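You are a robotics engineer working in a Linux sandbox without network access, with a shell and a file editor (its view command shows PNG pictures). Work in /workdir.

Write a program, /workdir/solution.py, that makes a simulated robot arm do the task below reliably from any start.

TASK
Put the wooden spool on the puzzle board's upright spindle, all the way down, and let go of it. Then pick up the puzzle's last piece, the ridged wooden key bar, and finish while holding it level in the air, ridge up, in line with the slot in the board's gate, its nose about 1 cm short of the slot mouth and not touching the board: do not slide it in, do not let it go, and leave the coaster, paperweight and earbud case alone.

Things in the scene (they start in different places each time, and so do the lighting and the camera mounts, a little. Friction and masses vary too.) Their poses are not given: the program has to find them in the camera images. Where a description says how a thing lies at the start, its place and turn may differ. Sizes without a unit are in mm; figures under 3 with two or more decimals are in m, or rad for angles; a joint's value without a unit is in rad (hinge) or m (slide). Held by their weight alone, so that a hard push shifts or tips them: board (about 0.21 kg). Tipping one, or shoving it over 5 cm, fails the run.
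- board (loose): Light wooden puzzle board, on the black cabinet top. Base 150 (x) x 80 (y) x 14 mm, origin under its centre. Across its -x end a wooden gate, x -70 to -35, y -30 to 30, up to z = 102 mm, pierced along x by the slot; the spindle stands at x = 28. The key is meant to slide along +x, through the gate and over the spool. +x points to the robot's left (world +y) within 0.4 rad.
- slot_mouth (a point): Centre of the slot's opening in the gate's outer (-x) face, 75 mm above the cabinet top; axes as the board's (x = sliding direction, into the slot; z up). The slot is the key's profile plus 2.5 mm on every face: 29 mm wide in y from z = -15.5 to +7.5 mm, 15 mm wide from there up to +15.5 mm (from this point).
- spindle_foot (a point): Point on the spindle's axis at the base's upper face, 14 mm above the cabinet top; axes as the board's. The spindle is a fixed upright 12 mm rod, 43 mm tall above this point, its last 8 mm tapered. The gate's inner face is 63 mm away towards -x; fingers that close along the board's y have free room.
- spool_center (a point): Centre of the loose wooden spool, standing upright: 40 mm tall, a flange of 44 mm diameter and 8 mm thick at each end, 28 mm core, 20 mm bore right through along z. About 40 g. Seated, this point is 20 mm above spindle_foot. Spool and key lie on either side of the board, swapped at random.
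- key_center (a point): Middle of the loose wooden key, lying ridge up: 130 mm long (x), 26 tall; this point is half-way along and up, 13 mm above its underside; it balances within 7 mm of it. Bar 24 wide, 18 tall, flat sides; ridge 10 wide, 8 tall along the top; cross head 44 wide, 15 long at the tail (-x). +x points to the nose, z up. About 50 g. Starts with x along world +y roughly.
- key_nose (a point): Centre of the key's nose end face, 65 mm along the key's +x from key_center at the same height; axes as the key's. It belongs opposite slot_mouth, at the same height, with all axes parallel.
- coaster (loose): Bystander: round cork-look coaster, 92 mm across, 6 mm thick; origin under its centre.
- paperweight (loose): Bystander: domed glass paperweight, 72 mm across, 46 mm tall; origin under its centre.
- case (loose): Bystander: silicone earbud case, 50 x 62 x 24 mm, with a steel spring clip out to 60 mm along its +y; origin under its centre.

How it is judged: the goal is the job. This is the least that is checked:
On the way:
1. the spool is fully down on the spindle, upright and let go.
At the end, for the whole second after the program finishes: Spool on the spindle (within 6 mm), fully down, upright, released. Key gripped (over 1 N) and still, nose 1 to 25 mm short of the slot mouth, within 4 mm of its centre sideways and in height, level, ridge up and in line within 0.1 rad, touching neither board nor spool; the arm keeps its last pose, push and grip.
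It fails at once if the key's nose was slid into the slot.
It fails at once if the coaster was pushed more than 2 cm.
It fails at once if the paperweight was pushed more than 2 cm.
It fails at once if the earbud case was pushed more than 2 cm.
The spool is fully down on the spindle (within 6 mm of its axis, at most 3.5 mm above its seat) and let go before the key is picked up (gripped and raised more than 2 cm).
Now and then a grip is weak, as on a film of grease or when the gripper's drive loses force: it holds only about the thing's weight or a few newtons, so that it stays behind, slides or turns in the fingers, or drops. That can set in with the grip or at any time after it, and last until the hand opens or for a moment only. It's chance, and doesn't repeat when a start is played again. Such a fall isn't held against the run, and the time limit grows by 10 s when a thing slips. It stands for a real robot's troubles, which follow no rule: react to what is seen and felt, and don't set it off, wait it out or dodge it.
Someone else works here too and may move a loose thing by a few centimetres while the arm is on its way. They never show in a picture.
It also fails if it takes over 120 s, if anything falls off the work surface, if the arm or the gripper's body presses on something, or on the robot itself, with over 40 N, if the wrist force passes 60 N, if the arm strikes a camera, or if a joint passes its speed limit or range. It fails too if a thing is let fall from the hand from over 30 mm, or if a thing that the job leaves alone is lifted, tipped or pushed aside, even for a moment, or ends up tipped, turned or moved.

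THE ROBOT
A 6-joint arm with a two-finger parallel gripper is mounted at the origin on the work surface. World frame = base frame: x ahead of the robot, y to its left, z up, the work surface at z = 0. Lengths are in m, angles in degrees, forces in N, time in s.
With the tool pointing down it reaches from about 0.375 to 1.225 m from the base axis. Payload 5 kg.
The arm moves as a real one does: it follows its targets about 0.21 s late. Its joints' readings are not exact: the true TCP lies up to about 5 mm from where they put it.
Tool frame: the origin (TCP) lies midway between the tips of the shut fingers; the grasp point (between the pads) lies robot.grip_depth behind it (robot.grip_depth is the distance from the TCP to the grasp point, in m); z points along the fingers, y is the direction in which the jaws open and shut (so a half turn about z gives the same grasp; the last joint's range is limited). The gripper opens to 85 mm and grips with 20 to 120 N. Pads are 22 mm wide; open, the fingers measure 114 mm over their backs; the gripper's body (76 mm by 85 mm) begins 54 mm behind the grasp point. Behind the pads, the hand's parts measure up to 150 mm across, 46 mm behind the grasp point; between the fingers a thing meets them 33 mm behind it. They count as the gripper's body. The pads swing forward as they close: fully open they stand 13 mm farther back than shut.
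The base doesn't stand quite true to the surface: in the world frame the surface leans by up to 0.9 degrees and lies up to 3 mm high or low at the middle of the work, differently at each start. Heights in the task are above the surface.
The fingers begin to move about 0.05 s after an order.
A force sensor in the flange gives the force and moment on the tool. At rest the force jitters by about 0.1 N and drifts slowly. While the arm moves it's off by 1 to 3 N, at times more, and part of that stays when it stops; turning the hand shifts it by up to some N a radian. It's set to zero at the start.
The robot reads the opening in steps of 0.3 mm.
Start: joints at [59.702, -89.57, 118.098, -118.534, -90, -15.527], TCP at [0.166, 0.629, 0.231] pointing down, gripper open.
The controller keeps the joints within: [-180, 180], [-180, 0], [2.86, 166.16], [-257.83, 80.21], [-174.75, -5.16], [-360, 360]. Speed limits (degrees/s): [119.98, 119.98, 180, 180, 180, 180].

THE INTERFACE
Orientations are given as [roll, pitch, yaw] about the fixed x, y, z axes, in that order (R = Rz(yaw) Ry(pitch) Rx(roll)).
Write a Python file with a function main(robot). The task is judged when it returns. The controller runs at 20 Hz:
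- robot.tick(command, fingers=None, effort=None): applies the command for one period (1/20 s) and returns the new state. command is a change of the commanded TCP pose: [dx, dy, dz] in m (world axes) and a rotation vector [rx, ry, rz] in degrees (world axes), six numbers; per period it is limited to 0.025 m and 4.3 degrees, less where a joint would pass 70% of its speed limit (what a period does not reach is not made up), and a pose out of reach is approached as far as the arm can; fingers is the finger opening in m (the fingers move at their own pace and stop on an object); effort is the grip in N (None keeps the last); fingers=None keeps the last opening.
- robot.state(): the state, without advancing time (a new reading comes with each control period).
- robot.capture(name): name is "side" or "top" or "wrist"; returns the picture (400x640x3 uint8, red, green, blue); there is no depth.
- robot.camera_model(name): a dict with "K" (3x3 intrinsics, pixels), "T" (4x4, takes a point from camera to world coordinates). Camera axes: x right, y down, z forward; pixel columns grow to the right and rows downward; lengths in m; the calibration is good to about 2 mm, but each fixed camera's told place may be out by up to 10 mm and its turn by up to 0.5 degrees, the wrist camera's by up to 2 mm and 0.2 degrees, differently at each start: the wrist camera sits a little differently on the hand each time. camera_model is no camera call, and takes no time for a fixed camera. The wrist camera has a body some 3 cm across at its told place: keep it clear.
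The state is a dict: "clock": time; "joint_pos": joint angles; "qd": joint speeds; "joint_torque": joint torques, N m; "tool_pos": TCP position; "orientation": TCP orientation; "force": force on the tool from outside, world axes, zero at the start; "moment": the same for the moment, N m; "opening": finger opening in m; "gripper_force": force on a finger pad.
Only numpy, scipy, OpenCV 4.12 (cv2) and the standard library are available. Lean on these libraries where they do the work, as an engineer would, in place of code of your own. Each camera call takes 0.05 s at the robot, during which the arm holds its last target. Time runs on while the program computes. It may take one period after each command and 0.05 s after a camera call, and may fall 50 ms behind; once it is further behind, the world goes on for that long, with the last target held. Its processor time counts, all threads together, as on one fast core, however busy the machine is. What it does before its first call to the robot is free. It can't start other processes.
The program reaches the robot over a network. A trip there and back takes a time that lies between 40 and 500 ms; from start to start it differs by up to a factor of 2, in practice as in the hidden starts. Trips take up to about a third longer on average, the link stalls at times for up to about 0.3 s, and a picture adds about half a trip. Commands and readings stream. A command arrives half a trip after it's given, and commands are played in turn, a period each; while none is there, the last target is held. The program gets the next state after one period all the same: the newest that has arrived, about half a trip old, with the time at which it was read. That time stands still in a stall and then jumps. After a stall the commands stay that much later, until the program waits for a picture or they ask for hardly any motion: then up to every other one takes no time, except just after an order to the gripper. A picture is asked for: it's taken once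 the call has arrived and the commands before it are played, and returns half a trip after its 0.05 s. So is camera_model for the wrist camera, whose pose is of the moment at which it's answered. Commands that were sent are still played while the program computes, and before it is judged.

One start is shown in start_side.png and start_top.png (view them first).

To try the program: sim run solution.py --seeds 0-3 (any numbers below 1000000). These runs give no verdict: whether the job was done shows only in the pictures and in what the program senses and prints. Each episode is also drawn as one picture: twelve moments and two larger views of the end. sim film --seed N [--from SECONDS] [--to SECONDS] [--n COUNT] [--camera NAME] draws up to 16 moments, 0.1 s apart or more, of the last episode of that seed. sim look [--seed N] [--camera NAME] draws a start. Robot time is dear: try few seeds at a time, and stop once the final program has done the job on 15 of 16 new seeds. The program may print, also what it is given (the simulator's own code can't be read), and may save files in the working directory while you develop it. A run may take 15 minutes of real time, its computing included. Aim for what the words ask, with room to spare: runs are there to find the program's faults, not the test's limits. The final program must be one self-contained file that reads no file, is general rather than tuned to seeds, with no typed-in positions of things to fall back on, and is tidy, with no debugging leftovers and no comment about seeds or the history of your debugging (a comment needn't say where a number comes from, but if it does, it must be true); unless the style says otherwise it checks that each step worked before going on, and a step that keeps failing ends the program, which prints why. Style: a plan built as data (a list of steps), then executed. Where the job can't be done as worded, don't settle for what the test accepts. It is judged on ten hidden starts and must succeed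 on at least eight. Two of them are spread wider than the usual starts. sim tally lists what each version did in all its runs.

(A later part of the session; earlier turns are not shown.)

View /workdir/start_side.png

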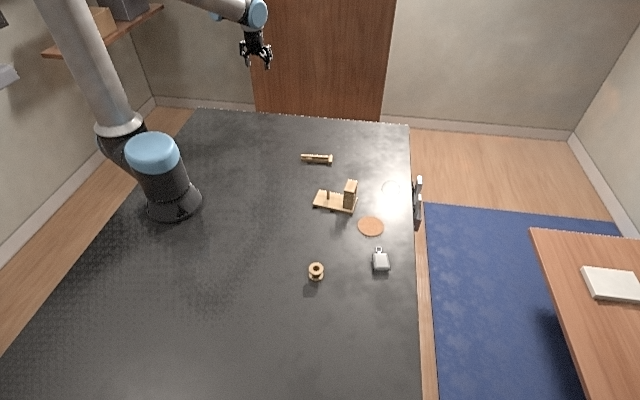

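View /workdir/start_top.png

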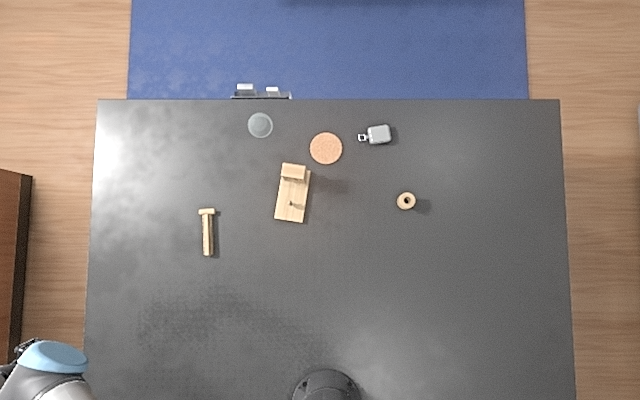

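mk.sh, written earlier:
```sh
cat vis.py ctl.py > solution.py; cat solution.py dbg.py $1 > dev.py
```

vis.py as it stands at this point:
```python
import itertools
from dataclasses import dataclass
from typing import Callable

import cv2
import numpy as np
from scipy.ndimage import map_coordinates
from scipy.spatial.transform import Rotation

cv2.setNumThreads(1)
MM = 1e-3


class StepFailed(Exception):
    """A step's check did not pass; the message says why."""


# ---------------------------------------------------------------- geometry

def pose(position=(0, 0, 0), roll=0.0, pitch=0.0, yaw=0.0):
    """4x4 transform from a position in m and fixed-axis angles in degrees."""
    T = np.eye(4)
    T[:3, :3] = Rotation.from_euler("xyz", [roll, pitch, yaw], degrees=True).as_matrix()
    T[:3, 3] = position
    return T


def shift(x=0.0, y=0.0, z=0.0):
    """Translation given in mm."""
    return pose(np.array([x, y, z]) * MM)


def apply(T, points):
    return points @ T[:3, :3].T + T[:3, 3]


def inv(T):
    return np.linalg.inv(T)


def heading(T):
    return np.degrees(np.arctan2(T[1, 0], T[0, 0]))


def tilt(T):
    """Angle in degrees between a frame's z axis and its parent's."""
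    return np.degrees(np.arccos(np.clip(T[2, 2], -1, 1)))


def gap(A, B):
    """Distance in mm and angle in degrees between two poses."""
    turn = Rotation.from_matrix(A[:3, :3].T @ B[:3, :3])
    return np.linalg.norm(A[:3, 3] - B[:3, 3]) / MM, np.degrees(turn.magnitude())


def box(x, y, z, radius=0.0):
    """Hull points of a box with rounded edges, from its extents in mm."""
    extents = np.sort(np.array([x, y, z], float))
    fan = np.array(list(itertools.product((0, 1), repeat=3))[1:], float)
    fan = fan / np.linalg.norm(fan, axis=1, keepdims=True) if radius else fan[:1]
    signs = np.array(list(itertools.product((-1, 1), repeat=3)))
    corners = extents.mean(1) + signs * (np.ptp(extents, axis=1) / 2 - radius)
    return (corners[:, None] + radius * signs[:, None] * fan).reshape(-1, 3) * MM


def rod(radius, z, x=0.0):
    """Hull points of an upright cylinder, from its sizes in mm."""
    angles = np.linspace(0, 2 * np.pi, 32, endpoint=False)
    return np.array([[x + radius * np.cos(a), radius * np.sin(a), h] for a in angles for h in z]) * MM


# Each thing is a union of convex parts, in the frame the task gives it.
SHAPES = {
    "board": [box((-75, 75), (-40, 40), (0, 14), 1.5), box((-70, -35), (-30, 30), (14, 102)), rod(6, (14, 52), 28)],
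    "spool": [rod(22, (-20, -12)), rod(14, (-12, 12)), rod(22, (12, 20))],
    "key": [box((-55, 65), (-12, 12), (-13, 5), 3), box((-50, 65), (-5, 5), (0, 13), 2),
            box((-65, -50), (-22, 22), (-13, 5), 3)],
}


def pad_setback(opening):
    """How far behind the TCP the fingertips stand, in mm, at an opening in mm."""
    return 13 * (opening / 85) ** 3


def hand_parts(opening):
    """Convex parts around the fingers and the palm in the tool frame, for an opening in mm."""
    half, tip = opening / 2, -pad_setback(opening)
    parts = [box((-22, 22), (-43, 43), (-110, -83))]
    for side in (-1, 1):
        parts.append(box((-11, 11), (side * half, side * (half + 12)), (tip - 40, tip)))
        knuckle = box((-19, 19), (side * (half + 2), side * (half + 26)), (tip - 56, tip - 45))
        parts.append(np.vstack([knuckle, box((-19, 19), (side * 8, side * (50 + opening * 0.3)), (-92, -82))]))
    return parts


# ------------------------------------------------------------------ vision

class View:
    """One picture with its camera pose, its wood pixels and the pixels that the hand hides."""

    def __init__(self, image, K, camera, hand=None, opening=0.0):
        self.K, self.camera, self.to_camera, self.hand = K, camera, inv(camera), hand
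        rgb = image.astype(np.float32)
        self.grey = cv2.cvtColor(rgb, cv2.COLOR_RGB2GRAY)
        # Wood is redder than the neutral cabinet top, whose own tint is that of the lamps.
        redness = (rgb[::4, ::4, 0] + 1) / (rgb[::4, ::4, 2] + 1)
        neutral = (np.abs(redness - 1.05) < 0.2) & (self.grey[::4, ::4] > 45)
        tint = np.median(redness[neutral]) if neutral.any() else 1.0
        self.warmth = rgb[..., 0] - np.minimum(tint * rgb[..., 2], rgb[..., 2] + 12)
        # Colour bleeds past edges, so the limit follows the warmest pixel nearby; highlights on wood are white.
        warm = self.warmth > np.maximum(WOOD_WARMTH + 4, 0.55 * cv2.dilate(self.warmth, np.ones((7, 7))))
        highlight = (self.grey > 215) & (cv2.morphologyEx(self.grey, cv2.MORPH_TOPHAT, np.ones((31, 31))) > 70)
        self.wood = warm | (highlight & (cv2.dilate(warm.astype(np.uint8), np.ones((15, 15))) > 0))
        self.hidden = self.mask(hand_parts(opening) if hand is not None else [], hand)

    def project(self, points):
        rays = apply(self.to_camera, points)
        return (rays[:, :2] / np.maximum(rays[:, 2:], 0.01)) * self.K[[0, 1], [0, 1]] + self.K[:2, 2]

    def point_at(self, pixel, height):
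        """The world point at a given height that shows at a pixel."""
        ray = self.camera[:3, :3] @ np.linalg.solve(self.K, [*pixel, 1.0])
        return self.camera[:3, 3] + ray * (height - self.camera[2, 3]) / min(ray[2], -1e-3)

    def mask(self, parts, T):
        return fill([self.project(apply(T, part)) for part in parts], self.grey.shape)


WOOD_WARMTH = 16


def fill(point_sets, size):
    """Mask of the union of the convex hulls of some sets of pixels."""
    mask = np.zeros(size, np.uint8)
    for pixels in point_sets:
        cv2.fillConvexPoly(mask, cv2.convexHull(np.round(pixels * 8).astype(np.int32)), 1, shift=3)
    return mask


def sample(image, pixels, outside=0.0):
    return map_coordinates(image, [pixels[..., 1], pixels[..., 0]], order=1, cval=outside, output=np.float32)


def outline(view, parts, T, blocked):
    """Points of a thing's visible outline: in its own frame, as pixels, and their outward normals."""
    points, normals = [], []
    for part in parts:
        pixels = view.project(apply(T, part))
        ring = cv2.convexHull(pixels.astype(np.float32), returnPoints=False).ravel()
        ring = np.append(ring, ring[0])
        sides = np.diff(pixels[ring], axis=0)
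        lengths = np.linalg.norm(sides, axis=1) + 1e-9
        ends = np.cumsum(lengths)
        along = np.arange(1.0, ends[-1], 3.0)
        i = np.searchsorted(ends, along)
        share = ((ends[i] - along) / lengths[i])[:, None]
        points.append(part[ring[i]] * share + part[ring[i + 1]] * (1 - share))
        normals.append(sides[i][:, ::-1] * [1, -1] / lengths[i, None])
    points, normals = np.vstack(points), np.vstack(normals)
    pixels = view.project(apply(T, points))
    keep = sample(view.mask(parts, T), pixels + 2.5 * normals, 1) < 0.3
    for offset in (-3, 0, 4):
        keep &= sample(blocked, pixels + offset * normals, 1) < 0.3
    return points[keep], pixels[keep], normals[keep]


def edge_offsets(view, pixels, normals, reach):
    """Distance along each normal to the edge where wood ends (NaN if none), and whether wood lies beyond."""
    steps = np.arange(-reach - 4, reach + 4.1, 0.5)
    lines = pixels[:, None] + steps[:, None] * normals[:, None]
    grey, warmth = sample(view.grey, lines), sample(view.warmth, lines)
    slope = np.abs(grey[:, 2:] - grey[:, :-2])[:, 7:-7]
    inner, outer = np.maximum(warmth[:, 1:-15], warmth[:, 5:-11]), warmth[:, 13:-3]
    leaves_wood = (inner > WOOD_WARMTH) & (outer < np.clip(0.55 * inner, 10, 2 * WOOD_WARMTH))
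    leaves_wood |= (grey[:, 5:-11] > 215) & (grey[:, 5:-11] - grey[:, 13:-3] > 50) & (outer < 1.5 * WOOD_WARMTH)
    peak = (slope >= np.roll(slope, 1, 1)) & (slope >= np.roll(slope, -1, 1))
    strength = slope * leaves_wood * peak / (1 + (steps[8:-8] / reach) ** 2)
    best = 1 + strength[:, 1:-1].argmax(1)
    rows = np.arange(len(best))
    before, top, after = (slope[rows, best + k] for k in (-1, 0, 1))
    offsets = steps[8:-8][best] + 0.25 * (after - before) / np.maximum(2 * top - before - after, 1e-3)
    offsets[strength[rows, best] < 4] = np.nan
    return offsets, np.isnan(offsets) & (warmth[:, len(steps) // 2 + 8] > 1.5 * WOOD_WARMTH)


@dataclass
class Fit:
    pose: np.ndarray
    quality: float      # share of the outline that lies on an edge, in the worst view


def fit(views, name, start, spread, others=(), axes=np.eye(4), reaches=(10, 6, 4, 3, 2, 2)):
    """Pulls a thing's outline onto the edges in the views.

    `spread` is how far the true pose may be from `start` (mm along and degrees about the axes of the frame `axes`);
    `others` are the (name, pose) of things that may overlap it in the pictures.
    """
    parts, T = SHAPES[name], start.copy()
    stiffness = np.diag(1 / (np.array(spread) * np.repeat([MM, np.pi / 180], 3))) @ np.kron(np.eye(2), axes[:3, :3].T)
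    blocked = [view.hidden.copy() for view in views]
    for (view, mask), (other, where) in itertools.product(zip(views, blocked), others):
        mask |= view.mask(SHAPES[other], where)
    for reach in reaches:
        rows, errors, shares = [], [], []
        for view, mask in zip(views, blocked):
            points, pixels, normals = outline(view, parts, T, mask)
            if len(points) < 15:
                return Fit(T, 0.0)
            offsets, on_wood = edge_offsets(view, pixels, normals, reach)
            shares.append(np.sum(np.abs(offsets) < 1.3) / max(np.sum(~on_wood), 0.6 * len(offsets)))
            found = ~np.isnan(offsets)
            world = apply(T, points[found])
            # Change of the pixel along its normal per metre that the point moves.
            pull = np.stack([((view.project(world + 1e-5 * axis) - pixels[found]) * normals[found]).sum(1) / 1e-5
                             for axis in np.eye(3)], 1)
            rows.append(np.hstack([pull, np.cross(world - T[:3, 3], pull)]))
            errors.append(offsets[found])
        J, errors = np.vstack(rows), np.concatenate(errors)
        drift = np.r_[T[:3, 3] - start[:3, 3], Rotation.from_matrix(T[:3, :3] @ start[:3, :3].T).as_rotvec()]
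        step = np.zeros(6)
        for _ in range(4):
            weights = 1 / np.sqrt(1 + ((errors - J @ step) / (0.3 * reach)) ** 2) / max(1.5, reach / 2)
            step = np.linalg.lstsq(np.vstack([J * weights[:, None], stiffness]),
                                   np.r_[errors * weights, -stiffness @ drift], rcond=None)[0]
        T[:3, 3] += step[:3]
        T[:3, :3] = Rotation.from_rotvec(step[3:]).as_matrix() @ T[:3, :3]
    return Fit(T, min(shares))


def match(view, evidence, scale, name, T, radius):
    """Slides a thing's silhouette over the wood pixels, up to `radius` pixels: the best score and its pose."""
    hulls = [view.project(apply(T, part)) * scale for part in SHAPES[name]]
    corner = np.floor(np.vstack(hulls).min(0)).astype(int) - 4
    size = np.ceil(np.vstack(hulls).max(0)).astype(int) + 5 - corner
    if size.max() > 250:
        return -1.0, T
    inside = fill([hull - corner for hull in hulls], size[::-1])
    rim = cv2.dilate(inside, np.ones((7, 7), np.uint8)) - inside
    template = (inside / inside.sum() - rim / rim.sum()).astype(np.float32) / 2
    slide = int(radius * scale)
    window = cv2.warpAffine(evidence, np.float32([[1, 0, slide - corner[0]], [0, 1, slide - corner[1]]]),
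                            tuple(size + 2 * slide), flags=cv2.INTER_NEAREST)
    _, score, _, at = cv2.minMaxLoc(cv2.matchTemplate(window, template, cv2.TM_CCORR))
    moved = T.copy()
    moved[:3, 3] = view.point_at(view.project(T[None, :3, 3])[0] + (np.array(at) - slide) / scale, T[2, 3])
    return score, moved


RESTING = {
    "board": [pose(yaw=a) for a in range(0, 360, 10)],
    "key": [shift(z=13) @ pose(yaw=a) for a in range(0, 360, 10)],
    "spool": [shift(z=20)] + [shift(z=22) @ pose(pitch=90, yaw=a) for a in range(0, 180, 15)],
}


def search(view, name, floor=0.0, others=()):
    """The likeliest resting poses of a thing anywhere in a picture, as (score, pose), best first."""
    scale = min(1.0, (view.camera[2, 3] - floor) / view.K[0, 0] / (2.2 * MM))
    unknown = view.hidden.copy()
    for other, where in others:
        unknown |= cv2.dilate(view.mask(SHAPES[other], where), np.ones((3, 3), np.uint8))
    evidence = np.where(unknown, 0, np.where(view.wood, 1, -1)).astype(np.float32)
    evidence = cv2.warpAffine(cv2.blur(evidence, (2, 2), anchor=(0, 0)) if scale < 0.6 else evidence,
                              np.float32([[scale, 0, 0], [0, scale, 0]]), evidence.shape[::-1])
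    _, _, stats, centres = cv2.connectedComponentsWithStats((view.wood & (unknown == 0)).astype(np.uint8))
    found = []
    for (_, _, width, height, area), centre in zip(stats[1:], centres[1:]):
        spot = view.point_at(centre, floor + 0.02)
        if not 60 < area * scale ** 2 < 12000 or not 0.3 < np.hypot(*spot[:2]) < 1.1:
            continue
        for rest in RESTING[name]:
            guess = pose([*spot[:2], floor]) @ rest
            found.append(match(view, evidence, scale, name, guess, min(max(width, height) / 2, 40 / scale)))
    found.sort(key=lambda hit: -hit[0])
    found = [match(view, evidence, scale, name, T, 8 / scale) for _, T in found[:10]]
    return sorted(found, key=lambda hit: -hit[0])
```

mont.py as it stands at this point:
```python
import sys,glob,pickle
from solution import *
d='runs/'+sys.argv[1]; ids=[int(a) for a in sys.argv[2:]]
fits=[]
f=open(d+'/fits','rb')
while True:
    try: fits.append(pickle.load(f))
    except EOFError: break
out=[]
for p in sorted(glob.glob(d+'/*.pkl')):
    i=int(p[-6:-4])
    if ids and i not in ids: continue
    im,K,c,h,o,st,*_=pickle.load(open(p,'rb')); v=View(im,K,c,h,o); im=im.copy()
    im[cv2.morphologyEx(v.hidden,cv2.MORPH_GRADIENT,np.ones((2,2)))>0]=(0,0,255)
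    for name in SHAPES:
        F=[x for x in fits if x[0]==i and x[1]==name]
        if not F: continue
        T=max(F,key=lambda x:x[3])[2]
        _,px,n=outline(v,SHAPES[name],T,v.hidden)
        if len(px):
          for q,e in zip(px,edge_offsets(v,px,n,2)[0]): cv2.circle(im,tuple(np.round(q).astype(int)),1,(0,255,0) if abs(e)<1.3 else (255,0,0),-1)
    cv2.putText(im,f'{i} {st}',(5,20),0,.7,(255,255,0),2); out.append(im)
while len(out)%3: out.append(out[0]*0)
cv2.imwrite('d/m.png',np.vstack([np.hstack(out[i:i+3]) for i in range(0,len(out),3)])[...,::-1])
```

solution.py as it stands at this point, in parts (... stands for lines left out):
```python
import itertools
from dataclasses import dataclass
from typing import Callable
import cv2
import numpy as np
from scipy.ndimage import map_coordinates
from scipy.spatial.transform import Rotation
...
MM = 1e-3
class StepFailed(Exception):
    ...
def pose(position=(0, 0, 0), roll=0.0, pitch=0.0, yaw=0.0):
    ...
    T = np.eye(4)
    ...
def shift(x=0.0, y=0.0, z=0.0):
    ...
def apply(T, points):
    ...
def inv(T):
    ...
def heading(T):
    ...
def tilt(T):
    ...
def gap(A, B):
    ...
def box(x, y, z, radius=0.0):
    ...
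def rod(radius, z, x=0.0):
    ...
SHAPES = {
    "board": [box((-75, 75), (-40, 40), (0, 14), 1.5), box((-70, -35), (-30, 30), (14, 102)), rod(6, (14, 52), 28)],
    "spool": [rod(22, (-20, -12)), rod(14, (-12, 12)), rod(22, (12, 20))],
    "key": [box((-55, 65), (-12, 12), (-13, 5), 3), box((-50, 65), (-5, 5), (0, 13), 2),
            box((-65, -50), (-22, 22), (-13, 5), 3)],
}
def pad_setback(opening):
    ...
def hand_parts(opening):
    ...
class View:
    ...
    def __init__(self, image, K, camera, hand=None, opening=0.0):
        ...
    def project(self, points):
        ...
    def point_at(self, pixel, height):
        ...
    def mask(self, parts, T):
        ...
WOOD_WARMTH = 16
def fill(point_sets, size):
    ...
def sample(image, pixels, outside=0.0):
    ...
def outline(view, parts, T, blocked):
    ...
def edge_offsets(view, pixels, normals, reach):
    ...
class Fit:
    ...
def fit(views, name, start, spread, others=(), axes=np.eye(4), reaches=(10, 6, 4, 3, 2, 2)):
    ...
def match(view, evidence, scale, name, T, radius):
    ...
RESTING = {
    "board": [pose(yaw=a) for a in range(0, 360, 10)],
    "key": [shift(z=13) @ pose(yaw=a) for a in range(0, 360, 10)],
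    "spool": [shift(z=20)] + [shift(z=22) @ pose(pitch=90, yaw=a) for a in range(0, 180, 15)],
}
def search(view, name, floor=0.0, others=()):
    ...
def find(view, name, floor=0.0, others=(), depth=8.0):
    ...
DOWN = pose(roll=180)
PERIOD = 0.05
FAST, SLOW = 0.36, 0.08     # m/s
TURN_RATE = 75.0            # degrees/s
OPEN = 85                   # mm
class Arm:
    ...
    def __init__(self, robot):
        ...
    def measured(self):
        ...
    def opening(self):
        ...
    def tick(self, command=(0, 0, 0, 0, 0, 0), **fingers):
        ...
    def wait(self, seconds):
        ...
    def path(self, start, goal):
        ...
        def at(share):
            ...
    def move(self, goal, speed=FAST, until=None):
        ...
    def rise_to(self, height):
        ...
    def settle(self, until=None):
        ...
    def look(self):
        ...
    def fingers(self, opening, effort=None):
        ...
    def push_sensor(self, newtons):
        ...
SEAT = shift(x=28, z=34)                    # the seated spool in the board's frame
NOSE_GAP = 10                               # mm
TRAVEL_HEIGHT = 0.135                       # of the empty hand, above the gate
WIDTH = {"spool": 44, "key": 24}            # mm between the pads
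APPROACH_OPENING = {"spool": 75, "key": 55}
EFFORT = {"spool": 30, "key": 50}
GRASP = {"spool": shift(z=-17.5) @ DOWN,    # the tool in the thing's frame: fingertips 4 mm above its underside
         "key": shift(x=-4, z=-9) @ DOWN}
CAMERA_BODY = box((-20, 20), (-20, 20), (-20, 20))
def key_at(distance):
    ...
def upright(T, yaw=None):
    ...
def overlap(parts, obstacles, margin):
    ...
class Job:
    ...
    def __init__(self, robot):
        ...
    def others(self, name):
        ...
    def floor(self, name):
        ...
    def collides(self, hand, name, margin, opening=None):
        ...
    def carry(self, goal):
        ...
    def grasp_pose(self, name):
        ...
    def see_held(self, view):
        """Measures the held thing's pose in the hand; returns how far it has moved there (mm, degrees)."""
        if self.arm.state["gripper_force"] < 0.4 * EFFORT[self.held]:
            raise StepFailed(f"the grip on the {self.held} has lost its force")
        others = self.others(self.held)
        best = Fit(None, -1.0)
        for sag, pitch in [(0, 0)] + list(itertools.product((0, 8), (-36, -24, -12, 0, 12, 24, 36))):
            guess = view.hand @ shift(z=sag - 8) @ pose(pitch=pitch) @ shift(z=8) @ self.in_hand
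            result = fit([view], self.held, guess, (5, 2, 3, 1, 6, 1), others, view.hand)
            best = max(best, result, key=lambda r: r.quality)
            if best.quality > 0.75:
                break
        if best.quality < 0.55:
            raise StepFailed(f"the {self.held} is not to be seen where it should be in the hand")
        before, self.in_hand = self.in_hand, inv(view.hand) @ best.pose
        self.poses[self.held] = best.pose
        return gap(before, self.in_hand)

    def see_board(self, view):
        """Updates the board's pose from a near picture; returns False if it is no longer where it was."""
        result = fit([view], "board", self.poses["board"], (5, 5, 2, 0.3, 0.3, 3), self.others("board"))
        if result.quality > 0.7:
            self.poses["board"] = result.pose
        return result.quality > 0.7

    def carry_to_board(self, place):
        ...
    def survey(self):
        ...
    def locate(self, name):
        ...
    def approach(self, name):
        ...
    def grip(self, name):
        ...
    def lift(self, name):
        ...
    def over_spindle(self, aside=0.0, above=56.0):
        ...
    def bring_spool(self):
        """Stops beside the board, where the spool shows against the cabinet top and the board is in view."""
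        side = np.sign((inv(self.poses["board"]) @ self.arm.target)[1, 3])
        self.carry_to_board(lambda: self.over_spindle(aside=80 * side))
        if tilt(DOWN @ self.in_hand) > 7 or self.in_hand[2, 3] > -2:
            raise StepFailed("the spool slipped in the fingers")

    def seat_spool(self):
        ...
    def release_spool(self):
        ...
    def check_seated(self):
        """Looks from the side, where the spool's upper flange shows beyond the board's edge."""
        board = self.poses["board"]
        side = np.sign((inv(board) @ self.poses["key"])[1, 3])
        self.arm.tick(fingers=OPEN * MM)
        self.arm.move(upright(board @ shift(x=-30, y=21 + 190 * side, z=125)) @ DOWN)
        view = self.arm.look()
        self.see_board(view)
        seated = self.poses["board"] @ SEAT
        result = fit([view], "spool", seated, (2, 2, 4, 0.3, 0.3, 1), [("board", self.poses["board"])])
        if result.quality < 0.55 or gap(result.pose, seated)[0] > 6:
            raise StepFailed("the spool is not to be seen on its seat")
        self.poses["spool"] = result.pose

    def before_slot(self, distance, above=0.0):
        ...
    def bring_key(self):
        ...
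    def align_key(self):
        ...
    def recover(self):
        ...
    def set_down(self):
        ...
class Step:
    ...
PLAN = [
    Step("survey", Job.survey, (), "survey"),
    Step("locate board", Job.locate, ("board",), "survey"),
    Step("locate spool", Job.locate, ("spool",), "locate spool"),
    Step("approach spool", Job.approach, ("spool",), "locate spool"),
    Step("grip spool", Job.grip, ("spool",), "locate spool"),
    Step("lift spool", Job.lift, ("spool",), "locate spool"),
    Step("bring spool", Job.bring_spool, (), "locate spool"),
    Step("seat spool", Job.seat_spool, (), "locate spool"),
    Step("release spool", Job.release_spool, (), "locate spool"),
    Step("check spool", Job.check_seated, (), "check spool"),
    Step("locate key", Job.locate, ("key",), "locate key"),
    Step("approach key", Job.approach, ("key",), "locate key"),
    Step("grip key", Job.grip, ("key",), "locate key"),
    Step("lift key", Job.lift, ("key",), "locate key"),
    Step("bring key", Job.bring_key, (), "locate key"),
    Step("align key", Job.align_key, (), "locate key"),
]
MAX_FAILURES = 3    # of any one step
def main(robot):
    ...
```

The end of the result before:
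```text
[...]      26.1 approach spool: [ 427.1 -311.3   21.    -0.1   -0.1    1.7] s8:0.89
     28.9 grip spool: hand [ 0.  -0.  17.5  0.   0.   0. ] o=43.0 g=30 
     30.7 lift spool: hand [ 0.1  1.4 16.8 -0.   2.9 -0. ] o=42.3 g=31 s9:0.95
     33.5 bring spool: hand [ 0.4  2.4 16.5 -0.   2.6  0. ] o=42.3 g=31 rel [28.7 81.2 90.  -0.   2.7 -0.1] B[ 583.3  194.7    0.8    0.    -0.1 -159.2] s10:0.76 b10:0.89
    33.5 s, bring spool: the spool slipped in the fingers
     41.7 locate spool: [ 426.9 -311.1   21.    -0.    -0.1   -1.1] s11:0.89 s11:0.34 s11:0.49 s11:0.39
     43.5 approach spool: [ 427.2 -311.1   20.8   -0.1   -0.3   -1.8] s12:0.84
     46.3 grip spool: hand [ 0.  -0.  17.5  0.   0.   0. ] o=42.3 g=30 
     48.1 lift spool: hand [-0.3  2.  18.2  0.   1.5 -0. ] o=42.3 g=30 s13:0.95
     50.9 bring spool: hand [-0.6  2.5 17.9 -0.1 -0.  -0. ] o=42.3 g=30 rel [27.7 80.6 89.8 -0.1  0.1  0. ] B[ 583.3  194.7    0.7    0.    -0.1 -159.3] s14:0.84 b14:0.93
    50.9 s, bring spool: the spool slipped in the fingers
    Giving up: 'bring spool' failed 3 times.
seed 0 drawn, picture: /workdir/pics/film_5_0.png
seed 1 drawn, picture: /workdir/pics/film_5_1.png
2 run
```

```bash
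cd /workdir; sed -i 's/self.in_hand\[2, 3\] > -2:/self.in_hand[2, 3] > -2 * MM:/' ctl.py; python3 mont.py 929 2 3 4 5 6 14; cp d/m.png d/a.png; python3 mont.py 408 2 3 4 5 6 14; python3 -c "
import cv2,numpy as np;cv2.imwrite('d/m.png',np.vstack([cv2.imread('d/a.png'),cv2.imread('d/m.png')]))"
```

View /workdir/d/m.png

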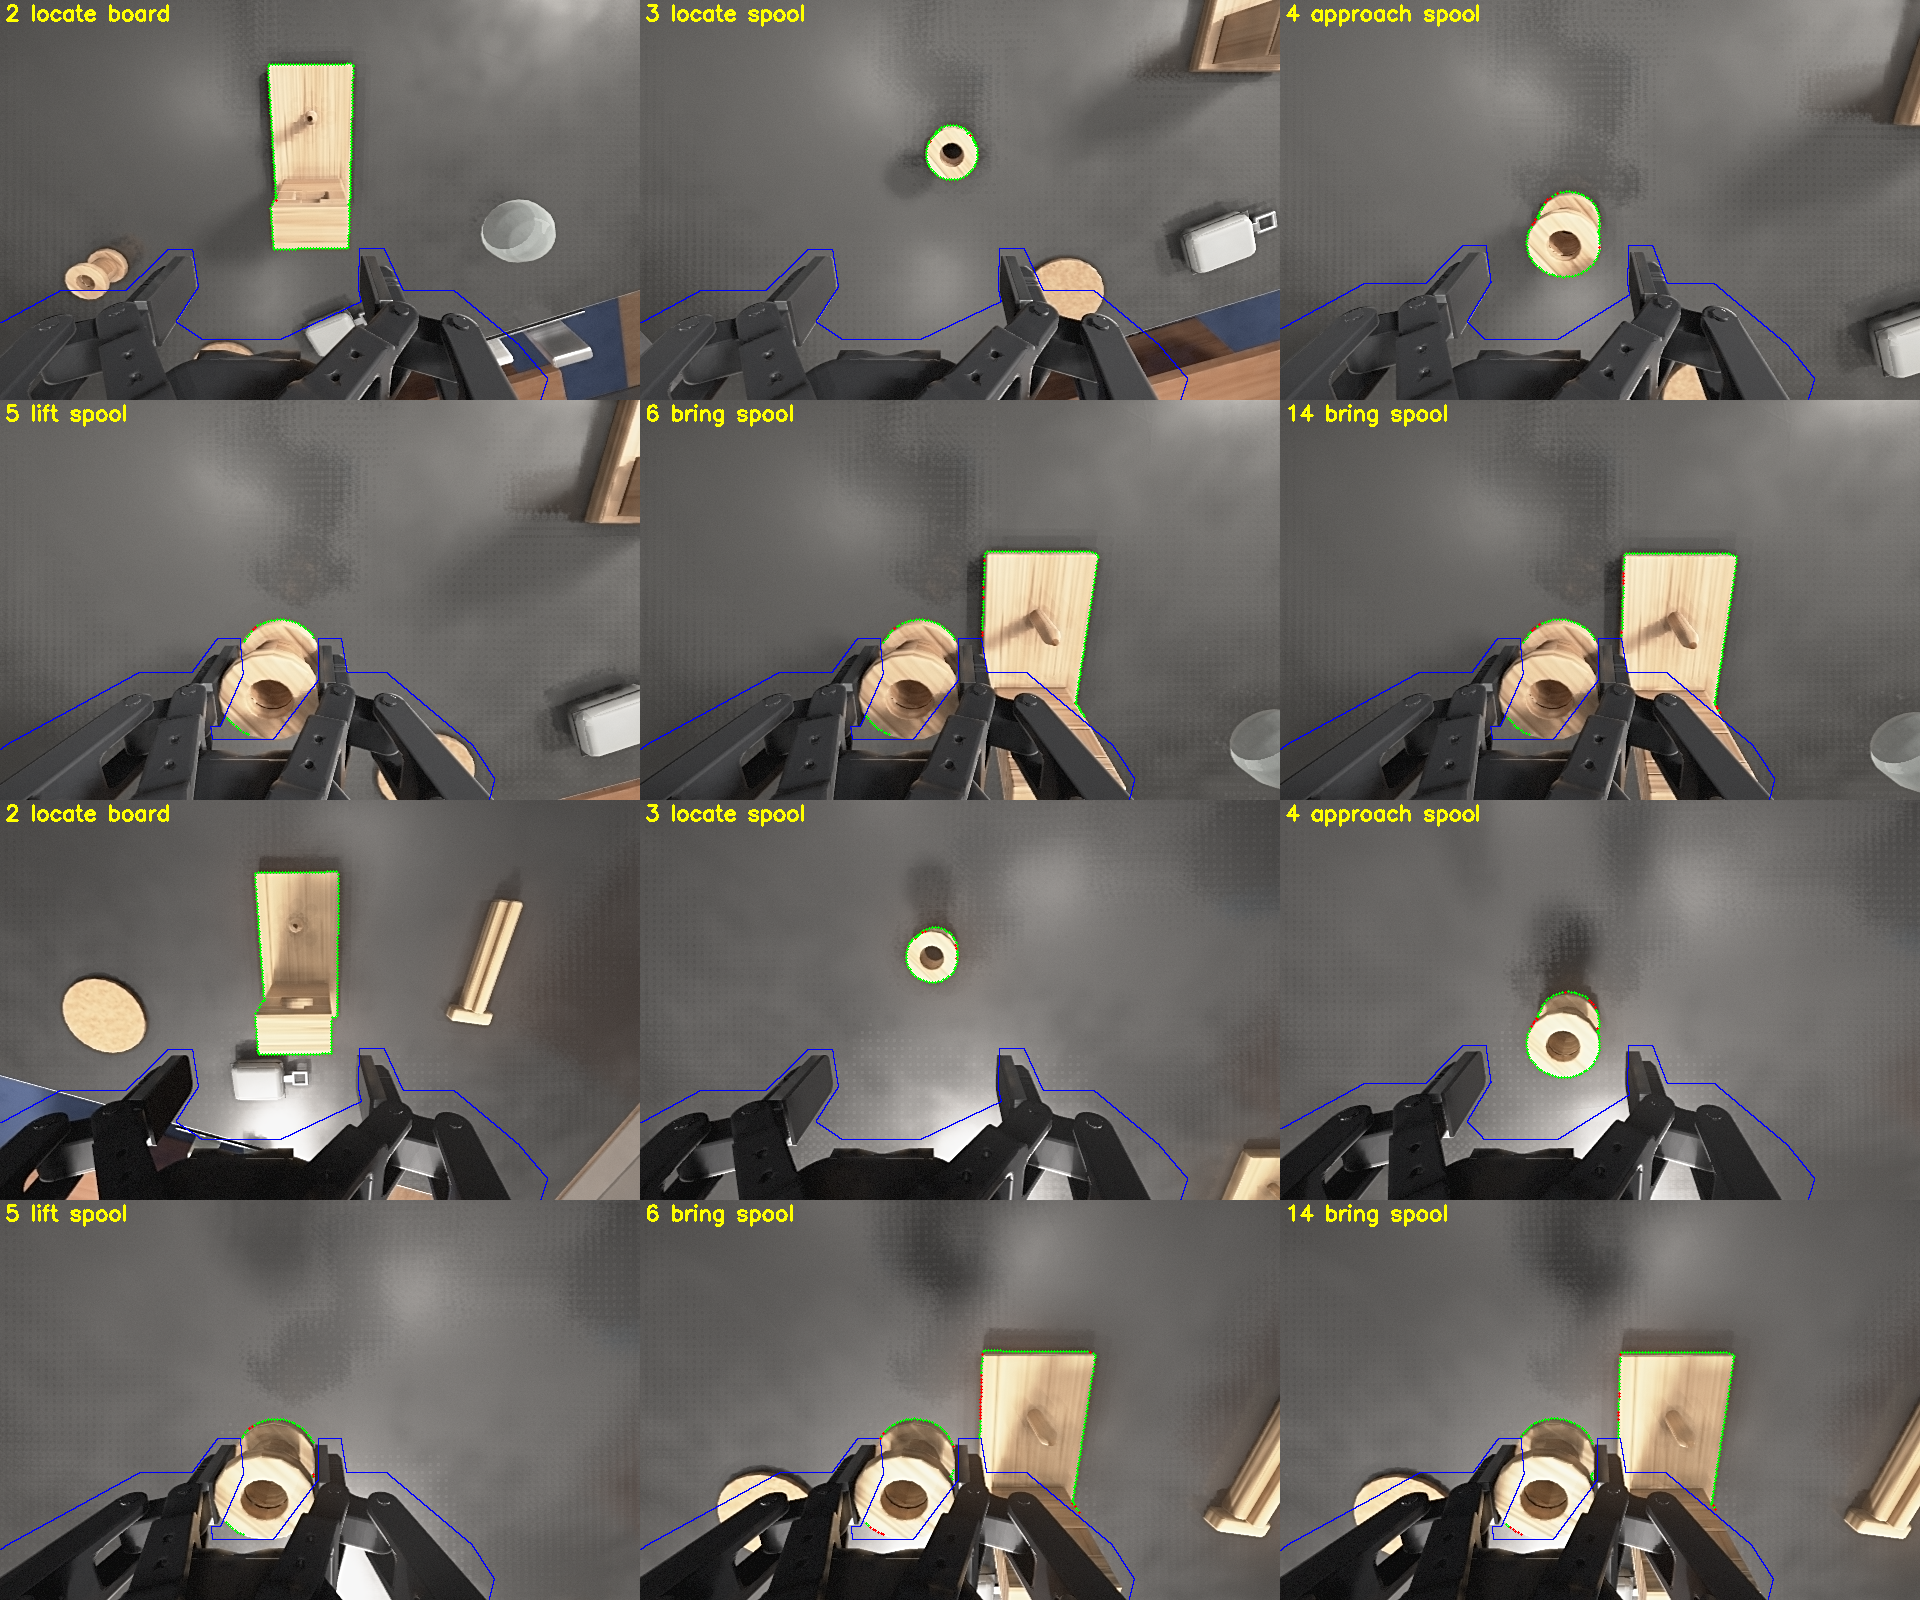

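```bash
cd /workdir; python3 - <<'E'
s=open('vis.py').read()
def rep(a,b):
    global s
    assert a in s,a
    s=s.replace(a,b)
rep('''

def pad_setback''','''# Circles on the spool's end faces that show against other wood: points, +1 for a rim or -1 for the bore, end.
RIMS = {"spool": [(rod(radius, (20 * end,)), sense, end) for radius, sense in ((22, 1), (10, -1)) for end in (1, -1)]}


def pad_setback''')
a=s.index('def hand_parts'); b=s.index('# ------------------------------------------------------------------ vision')
s=s[:a]+'''def hand_parts(opening):
    """Convex parts around the hand in the tool frame, for an opening in mm; first, the pad far from the camera."""
    half, tip = opening / 2, -pad_setback(opening)
    parts = []
    for side in (-1, 1):
        parts.append(box((-11, 11), (side * half, side * (half + 12)), (tip - 46, tip)))
        knuckle = box((-19, 19), (side * half, side * (half + 26)), (tip - 58, tip - 50))
        root = box((-19, 19), (side * (7 + 0.25 * half), side * (50 + 0.6 * half)), (-95, -85))
        parts.append(np.vstack([knuckle, root]))
    return parts + [box((-22, 22), (-43, 43), (-110, -86))]


'''+s[b:]
rep('''        self.hidden = self.mask(hand_parts(opening) if hand is not None else [], hand)
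''','''        parts = hand_parts(opening) if hand is not None else []
        self.hidden, self.hidden_in_hand = self.mask(parts, hand), self.mask(parts[1:], hand)
''')
a=s.index('def outline'); b=s.index('@dataclass\nclass Fit')
s=s[:a]+'''def contour(view, part, T):
    """Points along a convex part's outline, in its own frame, and their outward normals in the picture."""
    pixels = view.project(apply(T, part))
    ring = cv2.convexHull(pixels.astype(np.float32), returnPoints=False).ravel()
    ring = np.append(ring, ring[0])
    sides = np.diff(pixels[ring], axis=0)
    lengths = np.linalg.norm(sides, axis=1) + 1e-9
    ends = np.cumsum(lengths)
    along = np.arange(1.0, ends[-1], 3.0)
    i = np.searchsorted(ends, along)
    share = ((ends[i] - along) / lengths[i])[:, None]
    return part[ring[i]] * share + part[ring[i + 1]] * (1 - share), sides[i][:, ::-1] * [1, -1] / lengths[i, None]


def outline(view, name, T, blocked):
    """A thing's visible edges: points in its frame, their pixels, their normals, and which of them are rims."""
    silhouette = view.mask(SHAPES[name], T)
    eye = apply(inv(T), view.camera[:3, 3])
    curves = [(part, 1, False) for part in SHAPES[name]]
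    if np.linalg.norm(eye) < 0.5:
        curves += [(rim, sense, True) for rim, sense, end in RIMS.get(name, ()) if end * eye[2] > 0.5 * np.linalg.norm(eye)]
    edges = []
    for part, sense, is_rim in curves:
        points, normals = contour(view, part, T)
        pixels, normals = view.project(apply(T, points)), sense * normals
        keep = (sample(silhouette, pixels + 2.5 * normals, 1) > 0.3) == is_rim
        for offset in (-3, 0, 4):
            keep &= sample(blocked, pixels + offset * normals, 1) < 0.3
        edges.append((points[keep], pixels[keep], normals[keep], np.full(keep.sum(), is_rim)))
    return [np.concatenate(column) for column in zip(*edges)]


def edge_offsets(view, pixels, normals, is_rim, reach):
    """Distance along each normal to the edge where the wood ends (NaN if none), and whether wood lies beyond."""
    steps = np.arange(-reach - 4, reach + 4.1, 0.5)
    lines = pixels[:, None] + steps[:, None] * normals[:, None]
    grey, warmth = sample(view.grey, lines), sample(view.warmth, lines)
    slope = np.abs(grey[:, 2:] - grey[:, :-2])[:, 7:-7]
    inner, outer = np.maximum(warmth[:, 1:-15], warmth[:, 5:-11]), warmth[:, 13:-3]
    light, darkening = grey[:, 5:-11], grey[:, 5:-11] - grey[:, 11:-5]
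    is_edge = (inner > WOOD_WARMTH) & (outer < np.clip(0.55 * inner, 10, 2 * WOOD_WARMTH))
    is_edge |= (light > 215) & (darkening > 50) & (outer < 1.5 * WOOD_WARMTH)
    is_edge |= is_rim[:, None] & (darkening > 25)
    peak = (slope >= np.roll(slope, 1, 1)) & (slope >= np.roll(slope, -1, 1))
    strength = slope * is_edge * peak / (1 + (steps[8:-8] / reach) ** 2)
    best = 1 + strength[:, 1:-1].argmax(1)
    rows = np.arange(len(best))
    before, top, after = (slope[rows, best + k] for k in (-1, 0, 1))
    offsets = steps[8:-8][best] + 0.25 * (after - before) / np.maximum(2 * top - before - after, 1e-3)
    offsets[strength[rows, best] < 4] = np.nan
    return offsets, np.isnan(offsets) & (warmth[:, len(steps) // 2 + 8] > 1.5 * WOOD_WARMTH)


'''+s[b:]
rep("others=(), axes=np.eye(4), reaches=(10, 6, 4, 3, 2, 2)):","others=(), held=False):")
rep("""(mm along and degrees about the axes of the frame `axes`);
    `others` are the (name, pose) of things that may overlap it in the pictures.""","""in mm along and degrees about the axes of the world,
    or of the tool if the thing is `held`; `others` are the (name, pose) of things that may hide it.""")
rep("    parts, T = SHAPES[name], start.copy()\n","    T, axes = start.copy(), views[0].hand[:3, :3] if held else np.eye(3)\n")
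rep("axes[:3, :3].T)","axes.T)")
rep("blocked = [view.hidden.copy() for","blocked = [(view.hidden_in_hand if held else view.hidden).copy() for")
rep("for reach in reaches:","for reach in (10, 6, 4, 3, 2, 2):")
rep("points, pixels, normals = outline(view, parts, T, mask)","points, pixels, normals, is_rim = outline(view, name, T, mask)")
rep("edge_offsets(view, pixels, normals, reach)\n            shares","edge_offsets(view, pixels, normals, is_rim, reach)\n            shares")
open('vis.py','w').write(s)
s=open('ctl.py').read()
rep("""        others = self.others(self.held)
        best""","        best")
rep("(5, 2, 3, 1, 6, 1), others, view.hand)","(5, 2, 3, 1, 6, 1), held=True)")
rep("""(2, 2, 4, 0.3, 0.3, 1), [("board", self.poses["board"])])""","(3, 3, 4, 0.3, 0.3, 1))")
rep("(5, 5, 2, 0.3, 0.3, 3)","(5, 5, 1, 0.3, 0.3, 3)")
open('ctl.py','w').write(s)
s=open('mont.py').read()
rep("_,px,n=outline(v,SHAPES[name],T,v.hidden)","_,px,n,rim=outline(v,name,T,v.hidden_in_hand if held==name else v.hidden)")
rep("edge_offsets(v,px,n,2)","edge_offsets(v,px,n,rim,2)")
rep("st,*_=","st,_,_,held=")
open('mont.py','w').write(s)
E
sh mk.sh
cat > t4.py <<'E'
from solution import *
import pickle,warnings; warnings.simplefilter('ignore')
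np.set_printoptions(precision=1,suppress=True,linewidth=200)
def show(T): return np.r_[T[:3,3]*1e3,Rotation.from_matrix(T[:3,:3]).as_euler('xyz',degrees=True)]
def load(d,i):
    r=pickle.load(open(f'runs/{d}/{i:02d}.pkl','rb')); return View(*r[:5]),r[6],r[7]
def res(V,n,T,held=False):
    o=np.concatenate([edge_offsets(v,*outline(v,n,T,v.hidden_in_hand if held else v.hidden)[1:],2)[0] for v in V]); return f'{np.nanmean(abs(o)):.3f} {np.nanmean(o):.3f}'
if __name__=='__main__':
 for d in (929,408):
  v2=load(d,2)[0]; v6,P,_=load(d,6); v6.hidden|=v6.mask(SHAPES['spool'],v6.hand@inv(GRASP['spool']))
  for r in (1.5,2.5,3.5,5):
    SHAPES['board'][0]=box((-75, 75), (-40, 40), (0, 14), r)
    f=fit([v2,v6],'board',P['board'],(5,5,8,.6,.6,3))
    print(d,r,show(f.pose),res([v2,v6],'board',f.pose),[round(fit([v],'board',f.pose,(5,5,8,.01,.01,3)).pose[2,3]*1e3,1) for v in (v2,v6)])
  for R,b in ((22,10),(21.7,10),(21.7,10.3),(22.2,10.2)):
    SHAPES['spool'][:]=[rod(R, (-20, -12)), rod(14, (-12, 12)), rod(R, (12, 20))]
    RIMS['spool']=[(rod(radius, (20 * end,)), sense, end) for radius, sense in ((R, 1), (b, -1)) for end in (1, -1)]
    V=[load(d,i)[0] for i in (3,4)]; f=fit(V,'spool',load(d,5)[1]['spool'],(5,5,8,.6,.6,3)); print(R,b,show(f.pose),res(V,'spool',f.pose),round(f.quality,2))
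    for i in (5,6,14):
        v=load(d,i)[0]; f=fit([v],'spool',v.hand@inv(GRASP['spool']),(5,2,3,1,6,1),held=True); print('    ',show(DOWN@inv(v.hand)@f.pose),res([v],'spool',f.pose,True),round(f.quality,2))
E
python3 t4.py
```

```text
929 1.5 [533.7  42.1   6.8  -0.3  -0.2 158.1] 0.384 -0.046 [np.float64(6.2), np.float64(4.5)]
929 2.5 [533.3  42.3   7.7  -0.3  -0.2 158.1] 0.381 -0.120 [np.float64(6.5), np.float64(4.1)]
929 3.5 [532.9  42.4   8.6  -0.2  -0.2 158.1] 0.334 -0.106 [np.float64(6.8), np.float64(7.4)]
929 5 [532.2  42.6  10.1  -0.2  -0.2 158.2] 0.319 -0.041 [np.float64(7.3), np.float64(9.0)]
22 10 [ 572.2 -243.5   20.5    0.1   -0.5   -2.4] 0.563 -0.125 0.89
     [-1.3 -0.2 17.2 -0.   0.6  0. ] 0.491 -0.163 0.92
     [-1.3 -0.2 17.3 -0.   0.5 -0. ] 0.510 -0.196 0.9
     [-1.3 -0.2 17.1 -0.   0.5  0. ] 0.521 -0.177 0.9
21.7 10 [ 572.  -243.4   21.2    0.3   -0.4   -1.8] 0.548 -0.029 0.94
     [-0.6 -0.3 18.2 -0.1  0.7  0. ] 0.401 -0.123 0.94
     [-0.6 -0.3 18.2 -0.1  0.8  0. ] 0.440 -0.125 0.93
     [-0.4 -0.3 18.3  0.   0.6  0. ] 0.457 -0.071 0.92
21.7 10.3 [ 572.  -243.4   21.2    0.3   -0.4   -1.8] 0.515 0.062 0.94
     [-0.6 -0.3 18.  -0.2  0.5  0. ] 0.403 0.015 0.93
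     [-0.6 -0.3 18.3 -0.1  0.6  0. ] 0.391 -0.005 0.95
     [-0.4 -0.4 18.3 -0.1  0.5  0. ] 0.412 0.023 0.95
22.2 10.2 [ 572.4 -243.8   19.6    0.1   -0.5   -1.8] 0.619 -0.131 0.87
     [-1.9 -0.1 16.5 -0.1  0.4 -0. ] 0.437 -0.123 0.93
     [-1.9 -0.  16.5 -0.   0.4  0. ] 0.460 -0.132 0.95
     [-1.8 -0.  16.3 -0.   0.4  0. ] 0.484 -0.151 0.93
408 1.5 [ 583.4  193.2    3.6   -0.    -0.5 -159.2] 0.325 -0.065 [np.float64(3.0), np.float64(0.5)]
408 2.5 [ 583.8  193.5    4.3    0.1    0.  -159.3] 0.461 -0.151 [np.float64(3.8), np.float64(2.1)]
408 3.5 [ 583.6  193.5    5.     0.1    0.1 -159.4] 0.507 -0.107 [np.float64(4.2), np.float64(3.6)]
408 5 [ 583.4  193.5    6.1    0.1    0.3 -159.5] 0.555 -0.069 [np.float64(4.8), np.float64(5.7)]
22 10 [ 428.1 -311.6   21.    -0.1   -0.3   -2.9] 0.535 -0.307 0.9
     [-1.1  2.1 17.6 -0.1 -0.6 -0. ] 0.593 -0.361 0.92
     [-0.9  2.1 18.2 -0.1 -0.5 -0. ] 0.614 -0.378 0.79
     [-0.8  2.3 18.  -0.2 -0.7 -0. ] 0.634 -0.336 0.74
21.7 10 [ 427.6 -311.6   22.2   -0.    -0.3   -2.5] 0.455 -0.183 0.9
     [-0.3  1.8 18.8 -0.1 -0.3  0. ] 0.553 -0.281 0.93
     [-0.1  1.8 19.3 -0.  -0.2 -0. ] 0.574 -0.321 0.81
     [ 0.1  2.1 19.1 -0.  -0.5 -0. ] 0.608 -0.358 0.83
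21.7 10.3 [ 427.7 -311.6   22.1   -0.1   -0.2   -2.6] 0.410 -0.072 0.88
     [-0.3  1.9 18.6 -0.2 -0.2 -0. ] 0.378 -0.096 0.98
     [-0.3  2.  18.7  0.  -0.3  0. ] 0.420 -0.127 0.85
     [-0.   2.1 18.8  0.2 -0.6 -0. ] 0.451 -0.193 0.87
22.2 10.2 [ 428.5 -311.5   20.2   -0.1   -0.4   -3. ] 0.605 -0.333 0.85
     [-1.7  2.2 16.8 -0.1 -0.7 -0. ] 0.544 -0.335 0.93
     [-1.5  2.2 17.3 -0.1 -0.6 -0. ] 0.590 -0.365 0.81
     [-1.3  2.3 17.4 -0.2 -0.8 -0. ] 0.619 -0.359 0.77
```

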